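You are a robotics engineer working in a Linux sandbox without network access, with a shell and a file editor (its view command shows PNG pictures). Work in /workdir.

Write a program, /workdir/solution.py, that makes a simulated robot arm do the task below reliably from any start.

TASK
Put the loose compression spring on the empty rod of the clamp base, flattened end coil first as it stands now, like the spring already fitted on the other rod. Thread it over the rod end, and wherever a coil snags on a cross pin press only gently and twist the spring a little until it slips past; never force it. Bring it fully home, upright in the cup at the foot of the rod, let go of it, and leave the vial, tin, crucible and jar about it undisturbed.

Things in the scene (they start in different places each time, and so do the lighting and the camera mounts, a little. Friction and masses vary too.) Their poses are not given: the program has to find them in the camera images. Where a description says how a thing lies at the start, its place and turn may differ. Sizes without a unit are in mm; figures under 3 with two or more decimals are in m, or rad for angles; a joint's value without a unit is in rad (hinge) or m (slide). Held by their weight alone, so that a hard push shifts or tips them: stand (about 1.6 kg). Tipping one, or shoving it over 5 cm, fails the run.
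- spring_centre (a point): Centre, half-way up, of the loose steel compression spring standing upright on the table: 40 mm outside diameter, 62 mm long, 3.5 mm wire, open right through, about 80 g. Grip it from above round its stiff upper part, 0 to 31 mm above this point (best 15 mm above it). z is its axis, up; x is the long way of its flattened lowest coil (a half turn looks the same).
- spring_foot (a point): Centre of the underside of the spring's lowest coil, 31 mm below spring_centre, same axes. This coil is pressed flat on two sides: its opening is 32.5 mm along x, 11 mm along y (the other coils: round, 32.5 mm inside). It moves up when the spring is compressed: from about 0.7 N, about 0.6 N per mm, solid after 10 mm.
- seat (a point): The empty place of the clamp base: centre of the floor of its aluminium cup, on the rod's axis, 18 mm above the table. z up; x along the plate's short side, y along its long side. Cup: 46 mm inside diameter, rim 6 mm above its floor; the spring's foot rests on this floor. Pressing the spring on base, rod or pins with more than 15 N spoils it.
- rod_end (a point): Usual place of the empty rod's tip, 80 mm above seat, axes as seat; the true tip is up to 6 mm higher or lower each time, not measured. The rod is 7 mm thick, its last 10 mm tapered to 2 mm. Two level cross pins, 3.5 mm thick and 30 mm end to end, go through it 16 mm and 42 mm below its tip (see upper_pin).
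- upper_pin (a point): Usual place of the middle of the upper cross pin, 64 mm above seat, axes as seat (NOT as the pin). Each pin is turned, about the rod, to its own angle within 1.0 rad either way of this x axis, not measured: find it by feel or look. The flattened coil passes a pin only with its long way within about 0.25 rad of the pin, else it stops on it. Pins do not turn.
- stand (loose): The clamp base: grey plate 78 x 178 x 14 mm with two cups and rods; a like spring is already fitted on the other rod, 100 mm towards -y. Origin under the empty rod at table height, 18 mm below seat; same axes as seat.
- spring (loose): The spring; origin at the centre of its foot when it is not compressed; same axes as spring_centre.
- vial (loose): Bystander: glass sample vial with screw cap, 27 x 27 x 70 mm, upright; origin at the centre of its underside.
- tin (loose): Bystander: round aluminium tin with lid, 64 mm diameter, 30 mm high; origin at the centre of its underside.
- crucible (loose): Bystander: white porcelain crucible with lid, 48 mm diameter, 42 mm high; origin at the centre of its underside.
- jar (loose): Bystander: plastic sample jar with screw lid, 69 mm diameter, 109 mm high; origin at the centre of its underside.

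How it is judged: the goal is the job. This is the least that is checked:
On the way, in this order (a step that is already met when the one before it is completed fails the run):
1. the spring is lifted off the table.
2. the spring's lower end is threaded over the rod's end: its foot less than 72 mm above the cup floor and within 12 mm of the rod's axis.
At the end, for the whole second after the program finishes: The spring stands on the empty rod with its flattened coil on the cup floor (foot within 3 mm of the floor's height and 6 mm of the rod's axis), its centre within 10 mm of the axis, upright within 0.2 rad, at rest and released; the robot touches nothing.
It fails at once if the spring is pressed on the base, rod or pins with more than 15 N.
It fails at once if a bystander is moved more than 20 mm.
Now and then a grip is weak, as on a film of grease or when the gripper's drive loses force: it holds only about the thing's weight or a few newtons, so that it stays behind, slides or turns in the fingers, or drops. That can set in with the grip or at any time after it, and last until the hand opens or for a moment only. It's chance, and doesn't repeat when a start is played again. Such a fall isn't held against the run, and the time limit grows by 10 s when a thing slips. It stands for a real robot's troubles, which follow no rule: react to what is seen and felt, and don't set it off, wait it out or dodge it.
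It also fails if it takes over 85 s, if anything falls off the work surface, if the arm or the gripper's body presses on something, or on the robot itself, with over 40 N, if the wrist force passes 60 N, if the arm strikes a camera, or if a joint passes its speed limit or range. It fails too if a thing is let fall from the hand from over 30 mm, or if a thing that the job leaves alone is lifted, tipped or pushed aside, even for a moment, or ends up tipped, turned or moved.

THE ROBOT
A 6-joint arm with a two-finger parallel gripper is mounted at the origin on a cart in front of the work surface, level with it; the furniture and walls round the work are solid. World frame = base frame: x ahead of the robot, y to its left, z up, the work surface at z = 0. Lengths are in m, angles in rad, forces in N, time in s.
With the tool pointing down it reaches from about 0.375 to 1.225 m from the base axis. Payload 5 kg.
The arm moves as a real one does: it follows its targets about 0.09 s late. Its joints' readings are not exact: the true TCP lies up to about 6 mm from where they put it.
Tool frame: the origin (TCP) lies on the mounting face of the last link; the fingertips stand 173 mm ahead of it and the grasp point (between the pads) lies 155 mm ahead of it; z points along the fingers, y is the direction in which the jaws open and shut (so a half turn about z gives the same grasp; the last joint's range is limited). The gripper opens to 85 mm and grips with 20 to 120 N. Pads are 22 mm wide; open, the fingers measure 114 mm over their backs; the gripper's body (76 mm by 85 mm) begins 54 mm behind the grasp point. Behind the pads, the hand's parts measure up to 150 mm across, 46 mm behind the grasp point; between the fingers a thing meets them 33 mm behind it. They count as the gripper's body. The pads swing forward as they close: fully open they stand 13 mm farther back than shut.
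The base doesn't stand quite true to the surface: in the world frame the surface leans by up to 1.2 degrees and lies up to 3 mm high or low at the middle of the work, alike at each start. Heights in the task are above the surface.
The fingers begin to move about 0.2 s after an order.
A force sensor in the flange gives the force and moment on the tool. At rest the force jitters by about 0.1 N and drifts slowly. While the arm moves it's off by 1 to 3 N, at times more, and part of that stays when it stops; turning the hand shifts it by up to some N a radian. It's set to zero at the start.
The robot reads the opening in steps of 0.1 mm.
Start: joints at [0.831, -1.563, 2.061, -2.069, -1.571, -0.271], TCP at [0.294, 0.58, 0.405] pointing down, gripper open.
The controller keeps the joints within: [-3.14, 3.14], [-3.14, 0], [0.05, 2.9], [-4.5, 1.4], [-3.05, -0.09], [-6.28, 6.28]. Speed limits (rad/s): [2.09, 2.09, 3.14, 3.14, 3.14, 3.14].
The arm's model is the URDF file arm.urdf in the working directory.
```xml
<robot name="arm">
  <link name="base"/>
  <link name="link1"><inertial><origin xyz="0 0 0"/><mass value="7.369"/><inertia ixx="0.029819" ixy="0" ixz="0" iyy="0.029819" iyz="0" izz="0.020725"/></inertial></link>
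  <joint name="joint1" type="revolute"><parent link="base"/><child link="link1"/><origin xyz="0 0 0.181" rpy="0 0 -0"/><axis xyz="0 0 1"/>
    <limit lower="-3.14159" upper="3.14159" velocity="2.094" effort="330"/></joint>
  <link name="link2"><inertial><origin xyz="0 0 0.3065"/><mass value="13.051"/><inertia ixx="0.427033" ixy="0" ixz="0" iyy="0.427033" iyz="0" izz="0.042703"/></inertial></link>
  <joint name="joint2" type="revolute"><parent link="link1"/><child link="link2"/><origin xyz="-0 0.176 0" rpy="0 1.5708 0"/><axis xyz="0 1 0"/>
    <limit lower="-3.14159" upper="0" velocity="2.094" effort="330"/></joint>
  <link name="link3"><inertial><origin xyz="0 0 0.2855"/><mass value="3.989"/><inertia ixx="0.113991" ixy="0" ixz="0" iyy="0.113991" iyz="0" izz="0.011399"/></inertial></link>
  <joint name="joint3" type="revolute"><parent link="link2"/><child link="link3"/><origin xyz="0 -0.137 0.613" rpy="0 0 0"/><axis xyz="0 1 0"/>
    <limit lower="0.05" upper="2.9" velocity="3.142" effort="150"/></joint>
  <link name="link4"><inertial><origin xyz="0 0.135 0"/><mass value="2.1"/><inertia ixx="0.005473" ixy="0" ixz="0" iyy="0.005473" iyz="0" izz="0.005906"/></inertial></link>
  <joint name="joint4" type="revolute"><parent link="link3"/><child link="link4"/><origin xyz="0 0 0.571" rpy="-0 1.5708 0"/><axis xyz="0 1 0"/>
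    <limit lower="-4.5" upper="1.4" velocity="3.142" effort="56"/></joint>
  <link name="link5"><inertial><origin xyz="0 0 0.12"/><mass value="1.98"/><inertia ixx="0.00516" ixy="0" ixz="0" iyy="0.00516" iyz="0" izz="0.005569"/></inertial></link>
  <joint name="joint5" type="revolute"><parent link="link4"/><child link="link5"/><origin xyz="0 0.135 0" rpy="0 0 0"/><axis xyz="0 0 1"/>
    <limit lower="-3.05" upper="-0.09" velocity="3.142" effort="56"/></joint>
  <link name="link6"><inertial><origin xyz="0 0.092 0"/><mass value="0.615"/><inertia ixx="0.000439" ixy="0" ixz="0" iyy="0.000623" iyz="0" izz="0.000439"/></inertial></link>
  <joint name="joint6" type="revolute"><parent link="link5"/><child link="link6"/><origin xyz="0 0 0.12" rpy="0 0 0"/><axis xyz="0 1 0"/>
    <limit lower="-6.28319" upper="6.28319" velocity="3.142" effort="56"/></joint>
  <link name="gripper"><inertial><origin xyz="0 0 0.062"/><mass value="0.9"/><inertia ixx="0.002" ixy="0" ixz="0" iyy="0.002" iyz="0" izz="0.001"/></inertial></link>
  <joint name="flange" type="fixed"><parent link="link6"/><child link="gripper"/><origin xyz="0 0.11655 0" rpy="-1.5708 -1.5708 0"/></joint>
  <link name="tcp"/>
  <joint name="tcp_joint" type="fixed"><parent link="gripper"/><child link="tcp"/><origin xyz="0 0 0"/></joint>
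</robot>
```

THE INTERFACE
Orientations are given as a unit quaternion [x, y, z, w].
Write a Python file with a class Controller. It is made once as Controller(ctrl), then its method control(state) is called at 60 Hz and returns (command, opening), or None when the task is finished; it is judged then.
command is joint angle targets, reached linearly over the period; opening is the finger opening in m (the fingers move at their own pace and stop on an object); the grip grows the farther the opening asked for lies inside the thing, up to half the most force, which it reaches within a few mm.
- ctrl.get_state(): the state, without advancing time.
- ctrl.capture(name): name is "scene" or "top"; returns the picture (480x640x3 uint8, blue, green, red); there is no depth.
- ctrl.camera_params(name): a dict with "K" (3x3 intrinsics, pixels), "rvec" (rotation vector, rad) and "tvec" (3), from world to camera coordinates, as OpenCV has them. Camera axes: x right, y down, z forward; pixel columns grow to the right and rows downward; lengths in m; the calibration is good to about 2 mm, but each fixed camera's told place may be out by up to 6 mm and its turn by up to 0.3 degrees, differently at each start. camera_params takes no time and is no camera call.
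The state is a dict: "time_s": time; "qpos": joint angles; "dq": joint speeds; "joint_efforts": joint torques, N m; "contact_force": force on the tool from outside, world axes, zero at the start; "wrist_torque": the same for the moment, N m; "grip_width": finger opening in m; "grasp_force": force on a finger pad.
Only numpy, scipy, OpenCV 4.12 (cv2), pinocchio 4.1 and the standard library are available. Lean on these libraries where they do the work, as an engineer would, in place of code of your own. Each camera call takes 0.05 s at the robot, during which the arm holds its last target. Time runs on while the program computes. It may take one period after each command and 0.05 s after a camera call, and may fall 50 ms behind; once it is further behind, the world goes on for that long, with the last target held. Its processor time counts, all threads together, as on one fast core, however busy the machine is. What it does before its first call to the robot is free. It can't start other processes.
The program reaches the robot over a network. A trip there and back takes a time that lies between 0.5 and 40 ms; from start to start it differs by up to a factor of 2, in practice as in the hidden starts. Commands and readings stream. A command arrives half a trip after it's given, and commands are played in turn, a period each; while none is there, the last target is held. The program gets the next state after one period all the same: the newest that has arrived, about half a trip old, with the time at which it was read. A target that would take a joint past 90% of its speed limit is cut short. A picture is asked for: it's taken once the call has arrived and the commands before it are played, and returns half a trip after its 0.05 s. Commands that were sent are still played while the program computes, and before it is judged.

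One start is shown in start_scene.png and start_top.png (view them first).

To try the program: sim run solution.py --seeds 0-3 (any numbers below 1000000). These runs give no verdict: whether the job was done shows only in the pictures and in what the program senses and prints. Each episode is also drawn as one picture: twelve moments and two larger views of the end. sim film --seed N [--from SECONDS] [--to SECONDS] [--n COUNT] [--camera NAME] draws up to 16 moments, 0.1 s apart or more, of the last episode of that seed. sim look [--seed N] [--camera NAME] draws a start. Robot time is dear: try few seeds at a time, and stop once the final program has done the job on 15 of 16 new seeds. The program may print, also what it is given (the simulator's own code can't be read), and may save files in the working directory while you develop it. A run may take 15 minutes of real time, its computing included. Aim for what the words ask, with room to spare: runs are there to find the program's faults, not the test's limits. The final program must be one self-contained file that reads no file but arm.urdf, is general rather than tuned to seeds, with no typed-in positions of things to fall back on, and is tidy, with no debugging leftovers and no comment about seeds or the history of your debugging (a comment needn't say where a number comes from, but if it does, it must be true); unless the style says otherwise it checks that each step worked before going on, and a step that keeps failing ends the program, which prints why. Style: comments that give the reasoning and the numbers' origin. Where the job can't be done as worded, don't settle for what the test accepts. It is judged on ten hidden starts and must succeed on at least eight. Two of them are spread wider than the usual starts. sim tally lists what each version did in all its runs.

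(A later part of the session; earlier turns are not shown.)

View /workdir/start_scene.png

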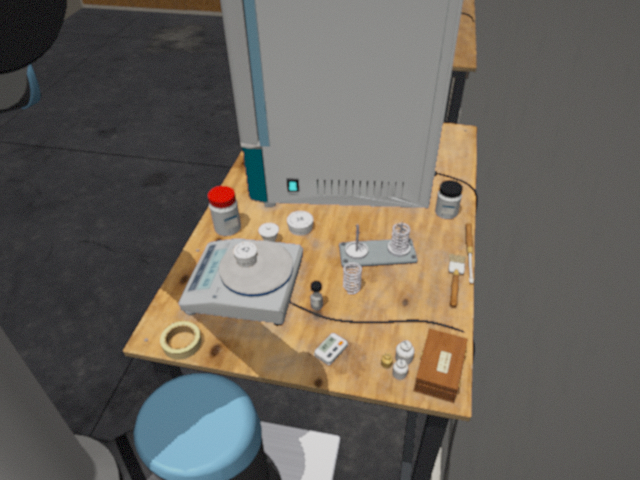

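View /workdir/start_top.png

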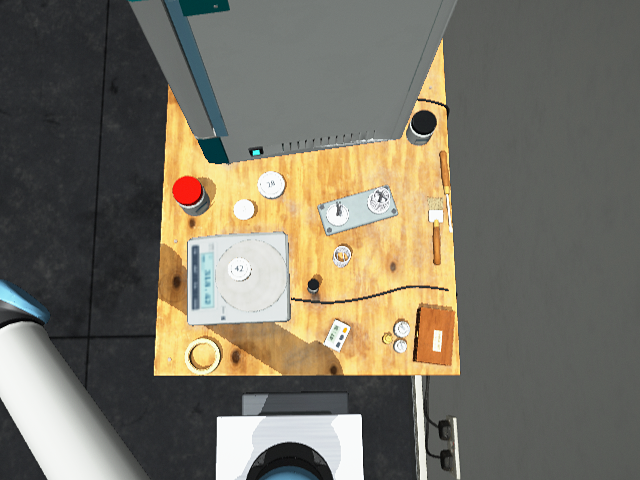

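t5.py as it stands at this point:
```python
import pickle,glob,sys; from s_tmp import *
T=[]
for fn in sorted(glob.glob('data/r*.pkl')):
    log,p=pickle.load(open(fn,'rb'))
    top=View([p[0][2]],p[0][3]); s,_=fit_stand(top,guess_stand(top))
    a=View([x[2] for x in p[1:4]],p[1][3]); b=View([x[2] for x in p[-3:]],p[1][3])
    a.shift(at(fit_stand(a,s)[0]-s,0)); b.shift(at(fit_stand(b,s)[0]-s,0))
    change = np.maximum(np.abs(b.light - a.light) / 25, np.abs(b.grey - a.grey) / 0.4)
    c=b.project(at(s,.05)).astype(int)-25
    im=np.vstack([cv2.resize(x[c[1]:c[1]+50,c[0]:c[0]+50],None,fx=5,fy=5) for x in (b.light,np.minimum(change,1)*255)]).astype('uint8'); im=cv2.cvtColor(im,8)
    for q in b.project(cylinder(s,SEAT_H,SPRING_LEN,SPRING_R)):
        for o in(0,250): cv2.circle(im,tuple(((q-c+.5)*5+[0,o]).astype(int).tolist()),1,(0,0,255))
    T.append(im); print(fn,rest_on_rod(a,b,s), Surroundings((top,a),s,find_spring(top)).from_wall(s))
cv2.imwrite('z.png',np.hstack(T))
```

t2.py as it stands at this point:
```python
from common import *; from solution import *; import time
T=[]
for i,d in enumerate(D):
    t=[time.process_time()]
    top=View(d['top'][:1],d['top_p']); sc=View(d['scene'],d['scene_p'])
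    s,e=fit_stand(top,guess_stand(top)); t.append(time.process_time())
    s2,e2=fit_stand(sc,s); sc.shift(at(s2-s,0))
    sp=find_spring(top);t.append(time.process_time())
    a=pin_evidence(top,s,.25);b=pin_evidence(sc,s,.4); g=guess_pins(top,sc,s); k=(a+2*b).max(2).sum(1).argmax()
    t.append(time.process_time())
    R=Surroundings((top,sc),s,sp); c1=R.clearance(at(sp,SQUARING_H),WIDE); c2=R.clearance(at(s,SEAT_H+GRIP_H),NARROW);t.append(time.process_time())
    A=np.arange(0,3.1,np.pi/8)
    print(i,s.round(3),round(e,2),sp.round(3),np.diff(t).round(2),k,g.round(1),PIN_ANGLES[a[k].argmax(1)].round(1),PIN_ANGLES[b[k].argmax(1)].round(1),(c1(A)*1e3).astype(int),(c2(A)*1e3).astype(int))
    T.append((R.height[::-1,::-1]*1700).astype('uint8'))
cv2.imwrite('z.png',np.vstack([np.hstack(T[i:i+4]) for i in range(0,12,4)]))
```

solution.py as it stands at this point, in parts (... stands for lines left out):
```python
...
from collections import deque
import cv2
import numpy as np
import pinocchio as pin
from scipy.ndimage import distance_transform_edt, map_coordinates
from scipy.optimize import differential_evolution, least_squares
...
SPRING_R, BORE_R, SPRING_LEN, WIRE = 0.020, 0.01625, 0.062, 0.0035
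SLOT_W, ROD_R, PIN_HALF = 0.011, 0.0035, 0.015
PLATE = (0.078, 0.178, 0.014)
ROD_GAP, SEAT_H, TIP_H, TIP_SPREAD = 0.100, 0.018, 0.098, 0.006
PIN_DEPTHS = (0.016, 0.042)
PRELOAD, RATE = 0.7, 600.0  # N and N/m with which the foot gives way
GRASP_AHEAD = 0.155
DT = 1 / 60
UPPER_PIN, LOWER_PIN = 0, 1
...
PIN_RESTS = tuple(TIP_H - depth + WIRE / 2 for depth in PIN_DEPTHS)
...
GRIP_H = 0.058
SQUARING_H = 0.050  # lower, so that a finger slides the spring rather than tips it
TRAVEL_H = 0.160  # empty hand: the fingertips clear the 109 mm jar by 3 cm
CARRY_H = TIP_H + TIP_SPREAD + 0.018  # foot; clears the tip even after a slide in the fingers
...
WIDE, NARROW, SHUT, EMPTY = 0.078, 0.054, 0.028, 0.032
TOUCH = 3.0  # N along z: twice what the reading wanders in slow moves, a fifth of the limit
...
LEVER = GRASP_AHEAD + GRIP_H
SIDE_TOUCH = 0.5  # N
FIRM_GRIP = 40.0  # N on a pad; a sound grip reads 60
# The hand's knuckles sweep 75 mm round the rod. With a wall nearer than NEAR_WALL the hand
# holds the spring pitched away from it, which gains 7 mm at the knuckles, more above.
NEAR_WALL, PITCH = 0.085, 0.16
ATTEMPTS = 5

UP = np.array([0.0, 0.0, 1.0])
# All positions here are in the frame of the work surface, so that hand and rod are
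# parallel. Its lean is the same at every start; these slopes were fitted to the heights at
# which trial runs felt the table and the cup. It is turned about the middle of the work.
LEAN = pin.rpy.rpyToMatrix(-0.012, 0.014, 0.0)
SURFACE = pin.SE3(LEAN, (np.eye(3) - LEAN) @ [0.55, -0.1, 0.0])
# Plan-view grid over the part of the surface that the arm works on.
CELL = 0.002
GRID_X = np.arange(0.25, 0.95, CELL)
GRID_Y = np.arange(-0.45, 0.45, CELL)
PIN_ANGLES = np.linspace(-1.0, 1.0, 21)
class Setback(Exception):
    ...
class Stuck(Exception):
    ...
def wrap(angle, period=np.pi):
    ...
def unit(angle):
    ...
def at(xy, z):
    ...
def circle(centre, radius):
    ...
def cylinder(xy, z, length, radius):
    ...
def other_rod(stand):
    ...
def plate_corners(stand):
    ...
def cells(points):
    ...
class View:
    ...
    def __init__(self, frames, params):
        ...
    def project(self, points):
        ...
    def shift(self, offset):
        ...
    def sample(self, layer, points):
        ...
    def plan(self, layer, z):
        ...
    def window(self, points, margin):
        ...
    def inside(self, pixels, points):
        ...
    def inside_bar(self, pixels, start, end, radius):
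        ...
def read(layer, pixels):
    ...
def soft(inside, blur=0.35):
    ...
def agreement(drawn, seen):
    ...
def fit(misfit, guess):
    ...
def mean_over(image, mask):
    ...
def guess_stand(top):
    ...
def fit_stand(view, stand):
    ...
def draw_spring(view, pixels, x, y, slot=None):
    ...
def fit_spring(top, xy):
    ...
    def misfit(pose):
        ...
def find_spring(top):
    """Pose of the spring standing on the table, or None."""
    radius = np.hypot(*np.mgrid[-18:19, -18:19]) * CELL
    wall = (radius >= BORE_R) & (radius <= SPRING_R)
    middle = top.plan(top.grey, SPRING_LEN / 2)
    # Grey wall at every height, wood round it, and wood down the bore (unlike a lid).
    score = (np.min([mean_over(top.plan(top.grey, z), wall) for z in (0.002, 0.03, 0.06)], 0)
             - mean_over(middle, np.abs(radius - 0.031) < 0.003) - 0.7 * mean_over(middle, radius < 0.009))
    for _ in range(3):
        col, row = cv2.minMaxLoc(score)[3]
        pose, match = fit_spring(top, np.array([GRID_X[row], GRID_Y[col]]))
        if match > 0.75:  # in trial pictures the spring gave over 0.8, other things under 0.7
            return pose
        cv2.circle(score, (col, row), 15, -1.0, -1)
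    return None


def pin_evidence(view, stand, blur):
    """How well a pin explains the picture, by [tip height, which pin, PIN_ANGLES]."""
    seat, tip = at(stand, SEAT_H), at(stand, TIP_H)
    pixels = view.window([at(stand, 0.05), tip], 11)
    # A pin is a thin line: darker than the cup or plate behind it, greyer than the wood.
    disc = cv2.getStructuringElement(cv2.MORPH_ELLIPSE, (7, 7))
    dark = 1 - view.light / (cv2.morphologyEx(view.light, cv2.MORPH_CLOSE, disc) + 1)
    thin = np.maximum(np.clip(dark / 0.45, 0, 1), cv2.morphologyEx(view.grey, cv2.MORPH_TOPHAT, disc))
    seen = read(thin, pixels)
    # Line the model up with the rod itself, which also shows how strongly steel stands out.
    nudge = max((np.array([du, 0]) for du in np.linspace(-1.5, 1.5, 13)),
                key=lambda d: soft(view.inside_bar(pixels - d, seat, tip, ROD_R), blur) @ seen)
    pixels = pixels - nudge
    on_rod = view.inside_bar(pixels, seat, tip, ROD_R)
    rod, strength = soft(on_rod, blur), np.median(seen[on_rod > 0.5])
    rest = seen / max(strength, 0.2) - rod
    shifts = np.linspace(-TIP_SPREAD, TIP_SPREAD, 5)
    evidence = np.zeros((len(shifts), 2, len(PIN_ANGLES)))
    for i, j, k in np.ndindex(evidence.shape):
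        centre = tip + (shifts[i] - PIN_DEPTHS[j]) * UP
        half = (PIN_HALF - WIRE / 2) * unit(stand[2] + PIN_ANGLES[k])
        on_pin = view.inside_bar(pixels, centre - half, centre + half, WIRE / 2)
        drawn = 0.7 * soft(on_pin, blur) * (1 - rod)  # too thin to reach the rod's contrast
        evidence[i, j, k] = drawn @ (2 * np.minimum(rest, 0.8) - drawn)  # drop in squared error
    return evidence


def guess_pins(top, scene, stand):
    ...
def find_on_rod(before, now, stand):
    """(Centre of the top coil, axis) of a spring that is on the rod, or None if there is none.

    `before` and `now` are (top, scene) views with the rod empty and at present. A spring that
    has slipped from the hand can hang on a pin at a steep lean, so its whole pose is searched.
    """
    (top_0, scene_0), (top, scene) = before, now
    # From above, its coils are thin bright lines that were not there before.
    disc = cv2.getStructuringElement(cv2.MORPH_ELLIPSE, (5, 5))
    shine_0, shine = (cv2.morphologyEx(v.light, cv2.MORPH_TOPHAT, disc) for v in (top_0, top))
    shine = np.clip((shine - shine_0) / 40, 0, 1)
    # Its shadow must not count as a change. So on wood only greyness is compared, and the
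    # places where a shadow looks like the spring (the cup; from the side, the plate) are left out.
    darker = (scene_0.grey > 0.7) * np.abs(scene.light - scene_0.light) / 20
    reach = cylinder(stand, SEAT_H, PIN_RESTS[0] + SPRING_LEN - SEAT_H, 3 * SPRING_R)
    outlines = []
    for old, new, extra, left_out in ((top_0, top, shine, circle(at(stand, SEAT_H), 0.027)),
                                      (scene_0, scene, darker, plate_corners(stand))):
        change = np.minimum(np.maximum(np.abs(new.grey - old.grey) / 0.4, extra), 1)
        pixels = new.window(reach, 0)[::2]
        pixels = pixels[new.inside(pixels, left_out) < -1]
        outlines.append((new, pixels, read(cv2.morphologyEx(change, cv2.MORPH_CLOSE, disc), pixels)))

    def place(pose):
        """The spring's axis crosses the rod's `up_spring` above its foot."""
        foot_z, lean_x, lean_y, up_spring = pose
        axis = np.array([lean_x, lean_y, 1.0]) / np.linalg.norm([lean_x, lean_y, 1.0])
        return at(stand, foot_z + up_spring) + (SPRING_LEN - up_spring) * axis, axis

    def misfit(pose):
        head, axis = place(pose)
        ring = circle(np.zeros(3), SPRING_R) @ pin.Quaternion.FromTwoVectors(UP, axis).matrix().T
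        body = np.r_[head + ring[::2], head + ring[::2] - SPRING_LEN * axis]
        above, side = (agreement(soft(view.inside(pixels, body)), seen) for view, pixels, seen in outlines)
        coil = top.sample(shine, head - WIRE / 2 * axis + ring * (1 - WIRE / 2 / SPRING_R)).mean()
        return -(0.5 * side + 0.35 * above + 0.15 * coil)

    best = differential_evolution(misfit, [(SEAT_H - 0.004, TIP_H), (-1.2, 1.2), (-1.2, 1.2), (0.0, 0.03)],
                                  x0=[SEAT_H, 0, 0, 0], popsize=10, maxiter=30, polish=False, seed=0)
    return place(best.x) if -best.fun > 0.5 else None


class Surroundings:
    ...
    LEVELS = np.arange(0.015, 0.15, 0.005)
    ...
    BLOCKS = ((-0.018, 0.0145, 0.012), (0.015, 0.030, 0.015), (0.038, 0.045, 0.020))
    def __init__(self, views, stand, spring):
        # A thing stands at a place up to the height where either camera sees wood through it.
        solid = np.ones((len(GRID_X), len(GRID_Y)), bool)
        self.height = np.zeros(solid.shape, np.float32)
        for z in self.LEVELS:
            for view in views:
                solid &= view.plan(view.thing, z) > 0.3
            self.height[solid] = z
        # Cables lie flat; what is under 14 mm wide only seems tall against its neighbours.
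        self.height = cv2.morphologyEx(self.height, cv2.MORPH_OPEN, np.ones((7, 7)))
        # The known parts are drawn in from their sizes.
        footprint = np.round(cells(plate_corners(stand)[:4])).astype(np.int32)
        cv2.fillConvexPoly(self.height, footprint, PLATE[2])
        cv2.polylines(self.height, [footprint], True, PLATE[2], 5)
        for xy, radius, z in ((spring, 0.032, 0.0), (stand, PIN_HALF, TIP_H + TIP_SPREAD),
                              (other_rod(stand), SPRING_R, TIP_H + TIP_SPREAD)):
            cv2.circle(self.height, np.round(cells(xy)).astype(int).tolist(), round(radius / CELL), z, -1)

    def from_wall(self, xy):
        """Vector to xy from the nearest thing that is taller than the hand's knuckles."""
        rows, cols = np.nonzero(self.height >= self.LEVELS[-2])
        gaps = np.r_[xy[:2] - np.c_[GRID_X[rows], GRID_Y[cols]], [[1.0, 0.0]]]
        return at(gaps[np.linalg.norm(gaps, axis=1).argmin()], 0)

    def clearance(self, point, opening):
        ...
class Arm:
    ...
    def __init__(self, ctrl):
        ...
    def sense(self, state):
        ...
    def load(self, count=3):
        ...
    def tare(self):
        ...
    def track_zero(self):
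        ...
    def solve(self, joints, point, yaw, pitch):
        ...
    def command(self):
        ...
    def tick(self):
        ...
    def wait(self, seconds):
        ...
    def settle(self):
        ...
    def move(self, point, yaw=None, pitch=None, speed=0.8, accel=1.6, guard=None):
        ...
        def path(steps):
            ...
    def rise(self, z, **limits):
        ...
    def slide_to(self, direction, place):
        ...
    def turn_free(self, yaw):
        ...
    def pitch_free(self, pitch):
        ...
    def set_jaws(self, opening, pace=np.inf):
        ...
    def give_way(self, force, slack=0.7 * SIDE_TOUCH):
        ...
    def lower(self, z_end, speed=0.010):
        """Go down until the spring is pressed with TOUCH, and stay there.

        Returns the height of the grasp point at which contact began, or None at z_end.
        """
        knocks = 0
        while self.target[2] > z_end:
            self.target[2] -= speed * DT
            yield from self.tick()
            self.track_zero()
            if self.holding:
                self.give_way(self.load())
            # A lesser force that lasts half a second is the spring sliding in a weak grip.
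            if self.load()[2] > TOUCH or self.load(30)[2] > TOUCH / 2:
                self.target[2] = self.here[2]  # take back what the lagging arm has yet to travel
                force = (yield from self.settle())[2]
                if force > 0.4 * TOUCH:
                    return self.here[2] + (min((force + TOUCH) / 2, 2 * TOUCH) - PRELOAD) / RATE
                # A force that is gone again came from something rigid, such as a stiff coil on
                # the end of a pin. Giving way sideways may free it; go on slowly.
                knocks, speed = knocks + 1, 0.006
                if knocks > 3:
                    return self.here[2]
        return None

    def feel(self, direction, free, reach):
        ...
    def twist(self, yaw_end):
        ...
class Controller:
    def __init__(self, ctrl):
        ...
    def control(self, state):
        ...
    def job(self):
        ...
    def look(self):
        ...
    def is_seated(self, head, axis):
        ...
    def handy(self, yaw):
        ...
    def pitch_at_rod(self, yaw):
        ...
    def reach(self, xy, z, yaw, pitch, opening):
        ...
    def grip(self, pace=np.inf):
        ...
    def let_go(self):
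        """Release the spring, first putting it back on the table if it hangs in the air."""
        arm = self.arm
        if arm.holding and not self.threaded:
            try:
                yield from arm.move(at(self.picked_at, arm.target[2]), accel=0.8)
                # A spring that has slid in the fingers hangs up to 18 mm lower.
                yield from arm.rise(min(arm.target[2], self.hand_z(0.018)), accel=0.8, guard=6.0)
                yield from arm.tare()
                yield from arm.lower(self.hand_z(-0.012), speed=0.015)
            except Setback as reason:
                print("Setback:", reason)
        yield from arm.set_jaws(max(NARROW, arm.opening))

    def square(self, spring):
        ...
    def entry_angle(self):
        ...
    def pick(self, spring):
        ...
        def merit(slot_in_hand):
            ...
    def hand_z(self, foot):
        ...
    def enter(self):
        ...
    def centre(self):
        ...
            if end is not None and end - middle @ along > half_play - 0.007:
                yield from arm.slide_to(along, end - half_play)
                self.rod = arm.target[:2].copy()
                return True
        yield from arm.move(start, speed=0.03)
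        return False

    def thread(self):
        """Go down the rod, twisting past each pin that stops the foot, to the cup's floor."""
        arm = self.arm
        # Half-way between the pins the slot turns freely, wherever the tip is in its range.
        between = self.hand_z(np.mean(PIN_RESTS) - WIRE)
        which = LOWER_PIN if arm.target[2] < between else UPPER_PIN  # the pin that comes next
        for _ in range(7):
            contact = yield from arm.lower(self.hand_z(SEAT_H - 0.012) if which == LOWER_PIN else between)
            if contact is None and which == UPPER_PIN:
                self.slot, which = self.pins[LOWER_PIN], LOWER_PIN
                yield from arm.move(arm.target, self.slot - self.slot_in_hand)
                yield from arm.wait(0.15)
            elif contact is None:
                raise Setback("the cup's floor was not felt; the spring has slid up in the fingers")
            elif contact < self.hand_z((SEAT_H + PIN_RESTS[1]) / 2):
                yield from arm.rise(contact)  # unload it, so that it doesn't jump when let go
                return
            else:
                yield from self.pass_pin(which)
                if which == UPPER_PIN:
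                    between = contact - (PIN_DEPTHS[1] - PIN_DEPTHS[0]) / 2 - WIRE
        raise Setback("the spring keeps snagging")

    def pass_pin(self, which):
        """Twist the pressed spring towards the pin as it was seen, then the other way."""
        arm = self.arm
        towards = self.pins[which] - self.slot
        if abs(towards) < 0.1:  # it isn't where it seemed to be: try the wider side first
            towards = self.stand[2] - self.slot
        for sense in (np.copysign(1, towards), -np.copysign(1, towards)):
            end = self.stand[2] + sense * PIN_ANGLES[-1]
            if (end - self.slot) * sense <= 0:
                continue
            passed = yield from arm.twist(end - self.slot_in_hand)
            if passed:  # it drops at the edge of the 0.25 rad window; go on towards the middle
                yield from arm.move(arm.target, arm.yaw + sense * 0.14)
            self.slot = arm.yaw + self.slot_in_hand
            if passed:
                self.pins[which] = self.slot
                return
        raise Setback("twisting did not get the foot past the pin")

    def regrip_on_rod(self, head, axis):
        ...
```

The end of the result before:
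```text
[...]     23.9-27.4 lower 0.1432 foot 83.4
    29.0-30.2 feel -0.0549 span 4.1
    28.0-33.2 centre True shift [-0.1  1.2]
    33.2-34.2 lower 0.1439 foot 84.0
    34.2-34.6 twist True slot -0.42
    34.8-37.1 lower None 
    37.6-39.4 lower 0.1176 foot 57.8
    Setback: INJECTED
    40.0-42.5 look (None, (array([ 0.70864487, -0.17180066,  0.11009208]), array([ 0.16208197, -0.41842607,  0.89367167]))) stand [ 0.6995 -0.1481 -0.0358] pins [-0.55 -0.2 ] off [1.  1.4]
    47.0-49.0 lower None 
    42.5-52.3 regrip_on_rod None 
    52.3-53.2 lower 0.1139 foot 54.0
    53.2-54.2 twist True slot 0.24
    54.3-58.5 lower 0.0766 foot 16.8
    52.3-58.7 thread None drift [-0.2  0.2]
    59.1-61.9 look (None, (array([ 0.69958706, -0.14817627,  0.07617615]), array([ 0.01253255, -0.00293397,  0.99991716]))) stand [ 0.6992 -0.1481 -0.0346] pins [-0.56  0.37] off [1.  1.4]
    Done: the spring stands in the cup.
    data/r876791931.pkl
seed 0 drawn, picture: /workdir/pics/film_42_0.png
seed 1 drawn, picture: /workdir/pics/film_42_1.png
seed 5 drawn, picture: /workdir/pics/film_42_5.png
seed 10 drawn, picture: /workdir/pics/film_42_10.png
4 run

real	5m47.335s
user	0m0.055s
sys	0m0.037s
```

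```bash
cd /workdir; python3 - <<'E'
s=open('solution.py').read()
def rep(a,b):
    global s
    assert s.count(a)==1,a
    s=s.replace(a,b)
rep("        knocks = 0\n","        knocks = ticks = 0\n")
rep('''            # A lesser force that lasts half a second is the spring sliding in a weak grip.
            if self.load()[2] > TOUCH or self.load(30)[2] > TOUCH / 2:
''','''            # A lesser force that lasts half a second is the spring sliding in a weak grip.
            ticks += 1
            if self.load()[2] > TOUCH or (ticks >= 30 and self.load(30)[2] > TOUCH / 2):
''')
rep("knocks, speed = knocks + 1, 0.006","knocks, ticks, speed = knocks + 1, 0, 0.006")
rep('''            if passed:  # it drops at the edge of the 0.25 rad window; go on towards the middle
                yield from arm.move(arm.target, arm.yaw + sense * 0.14)
            self.slot = arm.yaw + self.slot_in_hand
            if passed:
                self.pins[which] = self.slot
                return
''','''            self.slot = arm.yaw + self.slot_in_hand
            if passed:  # it drops 0.25 rad short of the pin's own angle; go half of that on
                self.pins[which] = self.slot + sense * 0.25
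                yield from self.turn_slot(self.slot + sense * 0.125)
                return
''')
rep('''                self.slot, which = self.pins[LOWER_PIN], LOWER_PIN
                yield from arm.move(arm.target, self.slot - self.slot_in_hand)
                yield from arm.wait(0.15)
''','''                which = LOWER_PIN
                yield from self.turn_slot(self.pins[which])
''')
rep('''    def thread(self):''','''    def turn_slot(self, angle):
        self.slot = angle
        yield from self.arm.move(self.arm.target, angle - self.slot_in_hand, accel=0.8)
        yield from self.arm.wait(0.15)

    def thread(self):'''.replace(", accel=0.8",""))
rep('''        if match > 0.75:  # in trial pictures the spring gave over 0.8, other things under 0.7
''','''        if score[row, col] + match > 1.05:  # in trial pictures: the spring over 1.2, other things under 0.9
''')
rep('''        # Cables lie flat; what is under 14 mm wide only seems tall against its neighbours.
        self.height = cv2.morphologyEx(self.height, cv2.MORPH_OPEN, np.ones((7, 7)))
''','''        self.draw_post(spring, 0.032, 0.0)
        # Cables lie flat; what is under 18 mm wide only seems tall against its neighbours.
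        self.height = cv2.morphologyEx(self.height, cv2.MORPH_OPEN, cv2.getStructuringElement(cv2.MORPH_ELLIPSE, (9, 9)))
''')
a=s.index("        for xy, radius, z in ((spring"); b=s.index("    def from_wall")
s=s[:a]+'''        self.draw_post(stand, PIN_HALF, TIP_H + TIP_SPREAD)
        self.draw_post(other_rod(stand), SPRING_R, TIP_H + TIP_SPREAD)

    def draw_post(self, xy, radius, z):
        cv2.circle(self.height, np.round(cells(xy)).astype(int).tolist(), round(radius / CELL), z, -1)

'''+s[b:]
rep("these slopes were fitted to the heights at","these slopes were estimated from the heights at")
open('solution.py','w').write(s)
open('s_tmp.py','w').write(s.replace("        if score[row, col] + match","        print(round(score[row,col]+match,2),end=' ')\n        if score[row, col] + match"))
E
export OMP_NUM_THREADS=1; python3 t2.py | sed 's/\[.*\] \[\(.*\] \[.*\]\)$/[\1/' ; cat > t6.py <<'E'
import pickle,glob; from s_tmp import *
for fn in sorted(glob.glob('data/r*.pkl')):
  log,P=pickle.load(open(fn,'rb'))
  for k in range(0,len(P),4): find_spring(View([P[k][2]],P[k][3])); print('|',end=' ')
  print()
E
python3 t6.py
```

View /workdir/z.png

```text
0 [-7 -9 -7 10 40 52 37 12] [22 24 41 60 66 53 32 20]
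1 [ 9  8 20 24 28 52 44 21] [21 22 23 40 51 51 54 33]
2 [ 6  6 21 31 19 19 24 18] [23 24 39 26 24 23 29 22]
3 [88 89 69 39 30 30 46 67] [20 20 29 49 44 18 14 12]
4 [62 42 35 32 32 44 56 69] [ 24  23   3 -11 -15 -14  -8   6]
5 [47 48 49 25 23 19 19 40] [23 22 36 56 46 33 31 24]
6 [52 44 44 49 28 26 27 49] [24 21  9 -2 -7 -7  1 16]
7 [20 39 45 39 26  9  7  8] [23 22 37 57 69 58 38 23]
8 [43 51 36 23 21 42 43 42] [17 22 26 46 48 38 27 20]
9 [75 71 66 47 36 37 40 57] [17 13 14  0  0 -4  6 11]
10 [42 43 49 37 37 39 60 57] [23 20  7 -5 -7 -9 -4 13]
11 [38 52 37 20  2  2  3 20] [ 23  24   7  -6  -8 -11  -3  11]
1.5 | 1.39 | 0.8 0.79 0.51 | 
1.57 | 1.55 | 0.52 0.49 0.31 | 
1.51 | 1.52 | 0.8 0.78 0.49 | 
1.38 | 1.46 | 0.8 0.37 0.48 | 
1.53 | 1.53 | 0.53 0.76 0.34 | 
1.62 | 1.6 | 0.42 0.41 0.51 | 
1.5 | 1.43 | 0.81 0.78 0.5 | 
1.39 | 1.41 | 0.72 0.35 0.39 | 
1.53 | 1.53 | 0.53 0.76 0.35 | 0.53 0.76 0.35 | 0.53 0.76 0.35 | 
1.57 | 1.57 | 0.52 0.5 0.47 | 
1.49 | 1.45 | 1.45 | 
1.49 | 1.45 | 1.45 | 0.53 0.4 0.75 | 
1.62 | 1.59 | 0.42 0.51 0.4 | 
1.47 | 1.49 | 0.51 0.31 0.5 | 
1.5 | 1.52 | 0.54 0.43 0.34 | 
1.49 | 1.45 | 0.53 0.4 0.74 | 
1.47 | 1.5 | 0.51 0.31 0.5 | 
1.49 | 1.45 | 0.53 0.39 0.72 | 
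1.5 | 1.39 | 0.8 0.78 0.4 | 
1.35 | 1.37 | 0.51 0.33 0.49 | 
1.62 | 1.6 | 0.42 0.4 0.51 | 
1.37 | 1.45 | 0.46 0.47 0.38 | 
1.51 | 1.52 | 0.79 0.78 0.49 | 
1.5 | 1.52 | 1.51 | 0.54 0.43 0.34 | 
1.62 | 1.6 | 0.42 0.51 0.41 | 
1.53 | 1.53 | 0.53 0.76 0.35 | 
1.49 | 1.45 | 0.53 0.4 0.75 | 
1.57 | 1.55 | 0.52 0.49 0.3 | 0.52 0.49 0.31 |
```

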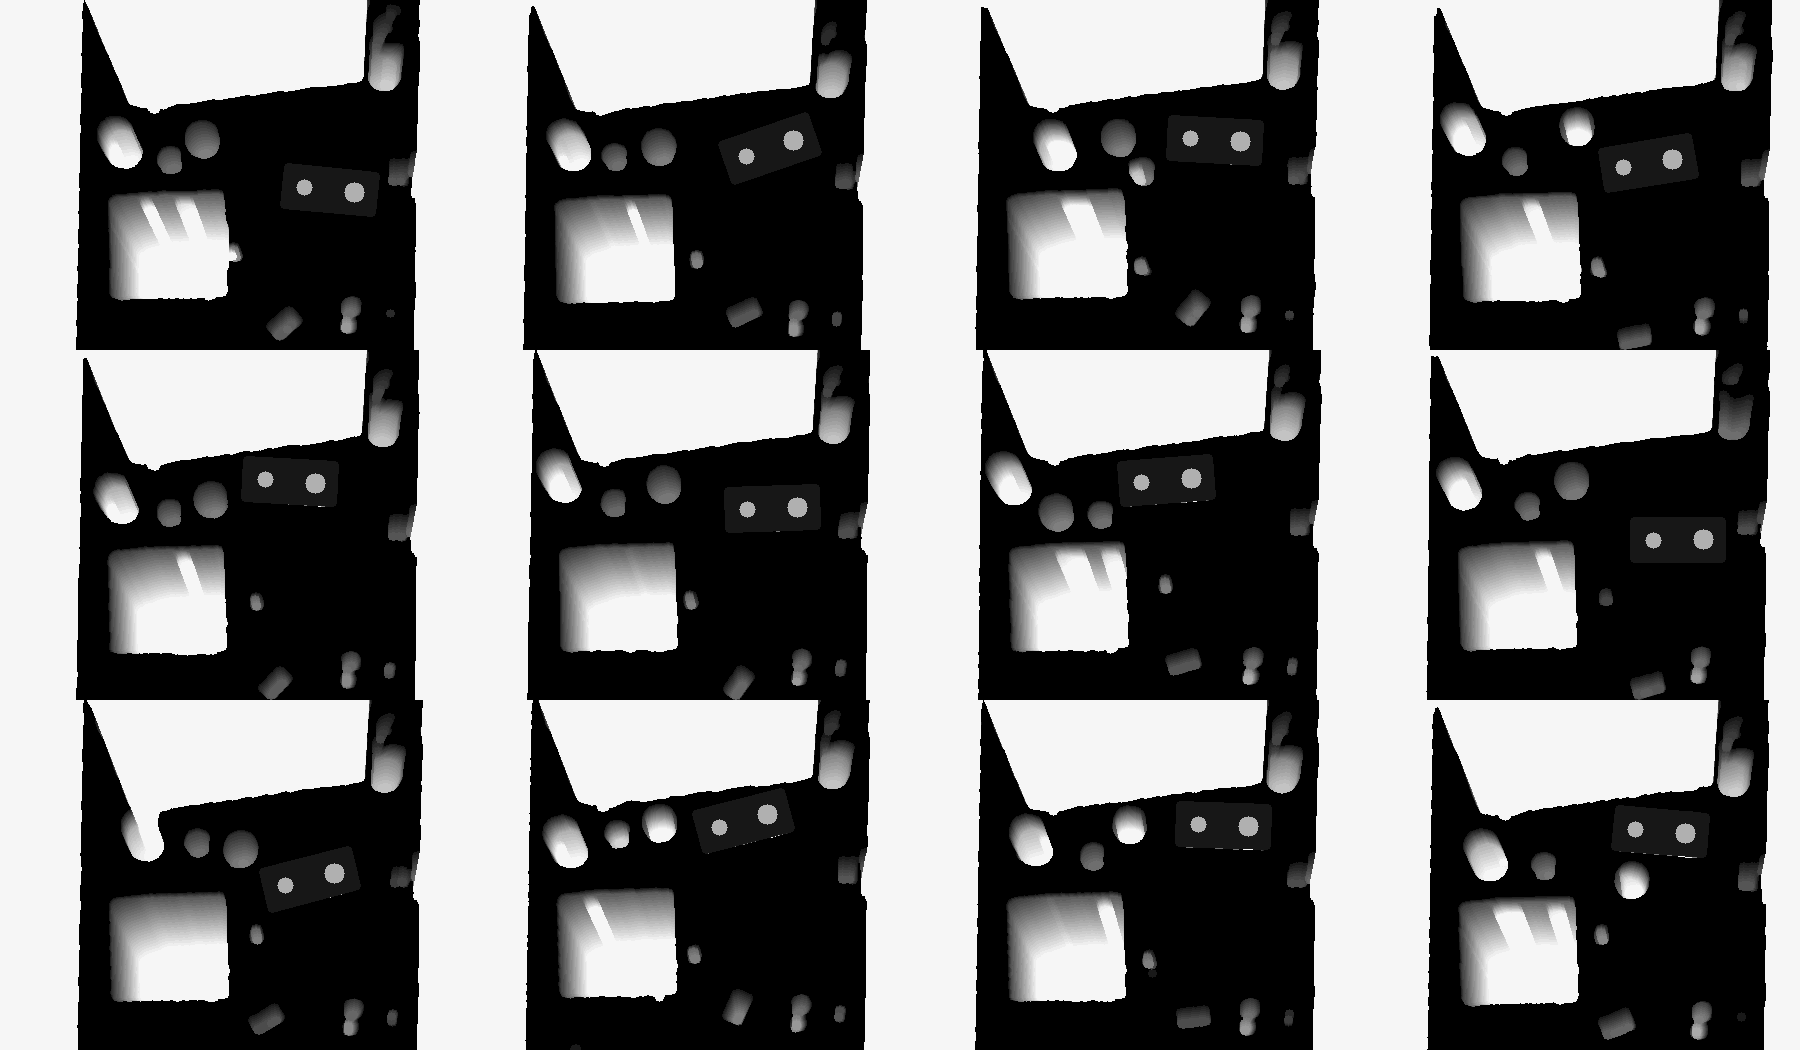

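```bash
cd /workdir; python3 - <<'E'
s=open('solution.py').read()
def rep(a,b):
    global s
    assert s.count(a)==1,a
    s=s.replace(a,b)
a=s.index("        self.draw_post(spring"); b=s.index("        self.draw_post(stand")
s=s[:a]+'''        # The spring and the base are taken out; the rods are drawn in below from their sizes.
        self.draw_post(spring, 0.032, 0.0)
        footprint = np.round(cells(plate_corners(stand)[:4])).astype(np.int32)
        cv2.fillConvexPoly(self.height, footprint, PLATE[2])
        cv2.polylines(self.height, [footprint], True, PLATE[2], 5)
        # Two views can make a thing seem tall when something else lies behind it. So what is
        # under 18 mm wide (a cable) counts as flat, and a wall must be wider than the tin.
        self.height = cv2.morphologyEx(self.height, cv2.MORPH_OPEN, disc(9))
        self.walls = cv2.morphologyEx(self.height, cv2.MORPH_OPEN, np.ones((39, 39))) >= self.LEVELS[-2]
'''+s[b:]
rep('''        """Vector to xy from the nearest thing that is taller than the hand's knuckles."""
        rows, cols = np.nonzero(self.height >= self.LEVELS[-2])
        gaps = np.r_[xy[:2] - np.c_[GRID_X[rows], GRID_Y[cols]], [[1.0, 0.0]]]
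''','''        """Vector to xy from the nearest wall; 1 m long if there is none."""
        rows, cols = np.nonzero(self.walls)
        gaps = np.r_[xy[:2] - np.c_[GRID_X[rows], GRID_Y[cols]], [[-1.0, 0.0]]]
''')
rep("    disc = cv2.getStructuringElement(cv2.MORPH_ELLIPSE, (7, 7))\n","")
rep("    disc = cv2.getStructuringElement(cv2.MORPH_ELLIPSE, (5, 5))\n","")
rep("view.light, cv2.MORPH_CLOSE, disc)","view.light, cv2.MORPH_CLOSE, disc(7))")
rep("view.grey, cv2.MORPH_TOPHAT, disc)","view.grey, cv2.MORPH_TOPHAT, disc(7))")
rep("v.light, cv2.MORPH_TOPHAT, disc)","v.light, cv2.MORPH_TOPHAT, disc(5))")
rep("change, cv2.MORPH_CLOSE, disc)","change, cv2.MORPH_CLOSE, disc(5))")
rep('''def soft(''','''def disc(size):
    return cv2.getStructuringElement(cv2.MORPH_ELLIPSE, (size, size))


def soft(''')
open('solution.py','w').write(s)
E
sed -i 's/(c2(A)\*1e3).astype(int))/(c2(A)*1e3).astype(int),(R.from_wall(s)*1e3).round())/' t2.py; python3 t2.py | sed 's/.*\] \[\(.*\] \[.*\] \[.*\]\)$/[\1/'; awk 'length>115{print FILENAME":"FNR": "length}' solution.py; sed -n '/^class Controller/,$p' solution.py
```

```text
[-7 -9 -7 10 40 52 37 12] [22 24 41 60 66 53 32 20] [ 101. -157.    0.]
[ 9  8 20 24 28 52 44 21] [21 22 23 40 51 51 54 33] [-124.  -24.    0.]
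[ 6  6 21 31 19 19 24 18] [23 24 39 26 24 23 29 22] [-99.  -2.   0.]
[88 89 69 39 30 30 46 67] [20 20 29 49 44 18 14 12] [-144.  -24.    0.]
[62 42 41 43 52 64 75 69] [ 24  23   3 -11 -15 -14  -8   6] [-59. -13.   0.]
[47 48 49 25 23 23 47 50] [23 22 36 56 60 59 39 24] [-134.  -22.    0.]
[52 44 44 55 51 52 54 73] [24 21  9 -2 -7 -7  1 16] [-68.  -6.   0.]
[20 39 45 39 26  9  7  8] [23 22 37 57 69 58 38 23] [ 105. -156.    0.]
[43 51 60 51 47 44 43 42] [22 22 26 46 48 38 37 30] [ 118. -117.    0.]
[75 71 66 47 36 37 40 57] [17 13 14  0  0 -4  6 17] [-73.   0.   0.]
[42 43 51 52 52 62 65 57] [23 23  7 -5 -7 -9 -4 13] [-67.  -0.   0.]
[38 52 37 20  2  2  3 20] [ 23  24   7  -6  -8 -11  -3  11] [-66.  -1.   0.]
solution.py:407: 116
class Controller:
    def __init__(self, ctrl):
        self.ctrl = ctrl
        self.arm = Arm(ctrl)
        # From where it starts the arm hides nothing, so it returns there for each look.
        self.home, self.home_yaw = self.arm.target.copy(), self.arm.yaw
        self.stand = None  # x, y, yaw as the top camera sees it
        self.pins = None  # world angles of the upper and lower pin
        self.first_views = self.room = None
        self.offset = None  # arm's x, y minus the top camera's
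        self.table_z = 0.0  # the table's height as the arm reads it
        self.picked_at = self.rod = None  # the arm's x, y
        self.slot_in_hand = 0.0  # slot angle minus hand yaw
        self.threaded = False  # whether the rod is through the held spring
        self.slot = 0.0  # slot angle when the spring was last held
        self.steps = self.job()

    def control(self, state):
        self.arm.sense(state)
        try:
            next(self.steps)
        except StopIteration:
            return None
        except Stuck as reason:
            print("Giving up:", reason)
            return None
        return self.arm.command()

    def job(self):
        setbacks = 0
        while True:
            spring, on_rod = yield from self.look()
            if spring is None and self.is_seated(*on_rod):
                print("Done: the spring stands in the cup.")
                return
            if setbacks >= ATTEMPTS:
                raise Stuck(f"{setbacks} tries have failed")
            try:
                if spring is None:
                    yield from self.regrip_on_rod(*on_rod)
                elif self.offset is None:
                    yield from self.square(spring)
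                    continue
                else:
                    yield from self.pick(spring)
                    yield from self.enter()
                yield from self.thread()
            except Setback as reason:
                print("Setback:", reason)
            setbacks += 1
            yield from self.let_go()

    def look(self):
        """Returns (the spring's pose on the table, None) or (None, its head and axis on the rod)."""
        arm = self.arm
        if np.linalg.norm(arm.target - self.home) > 0.01:
            yield from arm.rise(max(arm.target[2], self.table_z + TRAVEL_H))
            yield from arm.move(self.home, pitch=0.0)
            yield from arm.wait(0.15)
        top, scene = (View([self.ctrl.capture(name) for _ in range(count)], self.ctrl.camera_params(name))
                      for name, count in (("top", 1), ("scene", 3)))  # the side camera is the noisier
        first = self.stand is None
        self.stand, match = fit_stand(top, guess_stand(top) if first else self.stand)
        if match < 0.6:
            raise Stuck("the clamp base is not to be seen")
        scene.shift(at(fit_stand(scene, self.stand)[0] - self.stand, 0))
        spring = find_spring(top)
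        if first:
            self.first_views = top, scene
            self.pins = self.stand[2] + guess_pins(top, scene, self.stand)
        if spring is not None:
            self.room = Surroundings((top, scene), self.stand, spring)
            if self.offset is None and self.picked_at is not None:
                self.offset = self.picked_at - spring[:2]
            return spring, None
        on_rod = None if self.rod is None else find_on_rod(self.first_views, (top, scene), self.stand)
        if on_rod is None:
            raise Stuck("the spring is neither standing on the table nor on the rod")
        return None, on_rod

    def is_seated(self, head, axis):
        """In trial pictures a seated spring's head was seen within 5 mm of its place."""
        return np.linalg.norm(head - at(self.stand, SEAT_H + SPRING_LEN)) < 0.008 and axis[2] > np.cos(0.2)

    def handy(self, yaw):
        """Of the yaws that give the same grasp, the one that keeps the last joint mid-range."""
        return self.home_yaw + wrap(yaw - self.home_yaw)

    def pitch_at_rod(self, yaw):
        away = self.room.from_wall(self.stand)
        return np.copysign(PITCH, away @ unit(yaw)) if np.linalg.norm(away) < NEAR_WALL else 0.0

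    def reach(self, xy, z, yaw, pitch, opening):
        """Bring the open hand down round the spring."""
        arm = self.arm
        arm.opening = opening
        if pitch and not arm.pitch_bias:
            yield from arm.pitch_free(pitch)
        yield from arm.move(at(xy, max(self.table_z + TRAVEL_H, z + 0.04)), yaw, pitch)
        yield from arm.wait(0.1)
        yield from arm.rise(z, speed=0.15, guard=6.0)

    def grip(self, pace=np.inf):
        yield from self.arm.set_jaws(SHUT, pace)
        if not EMPTY < self.arm.width < 2 * SPRING_R + 0.002:
            raise Setback(f"the jaws closed to {self.arm.width * 1000:.0f} mm, not on the spring")
        self.arm.holding = True

    def let_go(self):
        """Release the spring, first putting it back on the table if it hangs in the air."""
        arm = self.arm
        if arm.holding and not self.threaded:
            try:
                yield from arm.move(at(self.picked_at, arm.target[2]), accel=0.8)
                # A spring that has slid in the fingers hangs up to 18 mm lower.
                yield from arm.rise(min(arm.target[2], self.hand_z(0.018)), accel=0.8, guard=6.0)
                yield from arm.tare()
                yield from arm.lower(self.hand_z(-0.012), speed=0.015)
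            except Setback as reason:
                print("Setback:", reason)
        yield from arm.set_jaws(max(NARROW, arm.opening))

    def square(self, spring):
        """Centre the standing spring on the hand's axis, and feel how high it stands."""
        arm, xy = self.arm, spring[:2]
        room = self.room.clearance(at(xy, SQUARING_H), WIDE)
        yaw = max(np.arange(0, np.pi / 2, 0.05), key=lambda a: min(room(a), room(a + np.pi / 2)))
        yield from self.reach(xy, SQUARING_H, self.handy(yaw), 0.0, WIDE)
        yield from self.grip(pace=0.05)  # slowly, so that the spring slides and isn't knocked
        yield from arm.set_jaws(NARROW)
        arm.opening = WIDE
        yaw = arm.yaw - np.copysign(np.pi / 2, arm.yaw - self.home_yaw)
        if room(np.linspace(arm.yaw, yaw, 19)).min() < 0.015:  # turn above the neighbours
            yield from arm.rise(TRAVEL_H - 0.02)
        yield from arm.turn_free(yaw)
        yield from arm.rise(SQUARING_H, speed=0.15, guard=6.0)
        yield from self.grip(pace=0.05)
        yield from arm.set_jaws(NARROW)
        # Nearly shut, the fingertips land on the top coil. They stand 18 mm ahead of the
        # grasp point when shut and 13 mm less when open; about 16.5 mm at this opening.
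        on_top = SPRING_LEN + 0.0165
        yield from arm.rise(on_top + 0.012)
        yield from arm.set_jaws(0.026)
        yield from arm.tare()
        contact = yield from arm.lower(on_top - 0.018, speed=0.012)
        if contact is None:
            raise Setback("the fingertips did not find the top of the spring")
        self.table_z, self.picked_at = contact - on_top, xy

    def entry_angle(self):
        """A slot angle that stops on the upper pin, so that there is a known height to centre at."""
        return self.pins[0] + np.copysign(0.55, (self.pins[1] + self.stand[2]) / 2 - self.pins[0])

    def pick(self, spring):
        """Grip at the yaw that leaves the hand most room, here and while twisting on the rod."""
        arm = self.arm
        here = self.room.clearance(at(spring, GRIP_H), NARROW)
        there = self.room.clearance(at(self.stand, SEAT_H + GRIP_H), NARROW)
        likely = np.linspace(min(*self.pins, self.entry_angle()), max(*self.pins, self.entry_angle()), 9)
        possible = self.stand[2] + PIN_ANGLES

        def merit(slot_in_hand):
            least = min(here(spring[2] - slot_in_hand), there(likely - slot_in_hand).min())
            return min(least, 0.015) + 0.3 * np.minimum(there(possible - slot_in_hand), 0.03).mean()

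        best = max(np.linspace(-np.pi / 2, np.pi / 2, 37), key=merit)
        yaw = self.handy(spring[2] - best)
        # The slot is the same after a half turn, so carry it round the short way.
        self.slot = self.entry_angle()
        self.slot_in_hand = self.slot - yaw - wrap(self.slot - spring[2])
        self.picked_at = spring[:2] + self.offset
        self.rod, self.threaded = self.stand[:2] + self.offset, False
        pitch = self.pitch_at_rod(likely.mean() - self.slot_in_hand)
        yield from self.reach(self.picked_at, self.hand_z(0), yaw, pitch, NARROW)
        yield from self.grip()
        # A short lift first: if the grip is too weak, the spring lands on its foot.
        for height in (0.006, CARRY_H):
            yield from arm.rise(self.hand_z(height), accel=0.8)
            yield from arm.wait(0.2)
            if arm.pad_force < FIRM_GRIP:
                raise Setback(f"the grip is weak ({arm.pad_force:.0f} N)")

    def hand_z(self, foot):
        """Height of the grasp point with the held spring's foot this high above the table."""
        return self.table_z + GRIP_H + foot

    def enter(self):
        """Get the rod into the slot and centre the spring on it."""
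        arm = self.arm
        # The tip has 4.5 mm of room each way across the slot, 15 mm along it.
        for aside in (0.0, 0.005, -0.005):
            above = at(self.rod, self.hand_z(CARRY_H)) + aside * unit(self.slot + np.pi / 2)
            yield from arm.move(above, self.slot - self.slot_in_hand, accel=0.8)
            yield from arm.tare()
            contact = yield from arm.lower(self.hand_z(PIN_RESTS[1] + TIP_SPREAD + 0.003), speed=0.014)
            if contact is None:  # through the upper pin already, which only a centred spring does
                break
            yield from arm.rise(contact + 0.002, accel=0.3)
            yield from arm.wait(0.2)
            if (yield from self.centre()):
                break
            yield from arm.rise(self.hand_z(CARRY_H), speed=0.08)
        else:
            raise Setback("the rod was not felt inside the slot")
        self.threaded = True

    def centre(self):
        """Centre on the rod by feeling for the slot's walls. False if the rod is not in it."""
        arm = self.arm
        start, across, play = arm.target.copy(), unit(self.slot + np.pi / 2), SLOT_W - 2 * ROD_R
        left = yield from arm.feel(across, 0.0, play + 0.007)
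        right = None if left is None else (yield from arm.feel(-across, 0.0, play + 0.009))
        # No wall: the foot is on the tip. Too little play: the rod is beside the slot.
        if right is not None and left + right > 0.6 * play:
            yield from arm.slide_to(across, (left - right) / 2)
            # The slot's length is known, so one end will do: the one away from any wall.
            along = unit(self.slot) * np.copysign(1, self.room.from_wall(self.stand) @ unit(self.slot))
            middle, half_play = arm.target.copy(), BORE_R - ROD_R
            end = yield from arm.feel(along, half_play - 0.006, half_play + 0.009)
            if end is not None and end - middle @ along > half_play - 0.007:
                yield from arm.slide_to(along, end - half_play)
                self.rod = arm.target[:2].copy()
                return True
        yield from arm.move(start, speed=0.03)
        return False

    def turn_slot(self, angle):
        self.slot = angle
        yield from self.arm.move(self.arm.target, angle - self.slot_in_hand)
        yield from self.arm.wait(0.15)

    def thread(self):
        """Go down the rod, twisting past each pin that stops the foot, to the cup's floor."""
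        arm = self.arm
        # Half-way between the pins the slot turns freely, wherever the tip is in its range.
        between = self.hand_z(np.mean(PIN_RESTS) - WIRE)
        which = LOWER_PIN if arm.target[2] < between else UPPER_PIN  # the pin that comes next
        for _ in range(7):
            contact = yield from arm.lower(self.hand_z(SEAT_H - 0.012) if which == LOWER_PIN else between)
            if contact is None and which == UPPER_PIN:
                which = LOWER_PIN
                yield from self.turn_slot(self.pins[which])
            elif contact is None:
                raise Setback("the cup's floor was not felt; the spring has slid up in the fingers")
            elif contact < self.hand_z((SEAT_H + PIN_RESTS[1]) / 2):
                yield from arm.rise(contact)  # unload it, so that it doesn't jump when let go
                return
            else:
                yield from self.pass_pin(which)
                if which == UPPER_PIN:
                    between = contact - (PIN_DEPTHS[1] - PIN_DEPTHS[0]) / 2 - WIRE
        raise Setback("the spring keeps snagging")

    def pass_pin(self, which):
        """Twist the pressed spring towards the pin as it was seen, then the other way."""
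        arm = self.arm
        towards = self.pins[which] - self.slot
        if abs(towards) < 0.1:  # it isn't where it seemed to be: try the wider side first
            towards = self.stand[2] - self.slot
        for sense in (np.copysign(1, towards), -np.copysign(1, towards)):
            end = self.stand[2] + sense * PIN_ANGLES[-1]
            if (end - self.slot) * sense <= 0:
                continue
            passed = yield from arm.twist(end - self.slot_in_hand)
            self.slot = arm.yaw + self.slot_in_hand
            if passed:  # it drops 0.25 rad short of the pin's own angle; go half of that on
                self.pins[which] = self.slot + sense * 0.25
                yield from self.turn_slot(self.slot + sense * 0.125)
                return
        raise Setback("twisting did not get the foot past the pin")

    def regrip_on_rod(self, head, axis):
        """Take hold again of a spring that was left on the rod, and stand it upright."""
        arm = self.arm
        if np.linalg.norm(np.cross(at(self.stand, TIP_H) - head, axis)) > BORE_R + ROD_R:
            raise Stuck("the spring hangs askew with the rod out of its bore; righting it would force it")
        # Straddle the head with the jaws in line with its lean. Going back to the rod's axis
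        # with them open, one finger rights it; shutting them off the axis would drag the base.
        leaning = axis[2] < np.cos(0.1)
        yaw = self.handy(np.arctan2(axis[1], axis[0]) + np.pi / 2 if leaning else self.stand[2])
        z = self.hand_z(head[2] - SPRING_LEN * axis[2])
        above = self.rod + head[:2] - self.stand[:2]
        yield from self.reach(above, z + 0.030, yaw, self.pitch_at_rod(yaw), NARROW + 0.012)
        yield from arm.tare()
        if (yield from arm.lower(z, speed=0.015)) is not None:
            raise Setback("a finger landed on the spring")
        yield from arm.move(at(self.rod, z), speed=0.02, guard=4.0)
        yield from self.grip(pace=0.05)
        self.slot_in_hand, self.threaded = self.slot - arm.yaw, True
```

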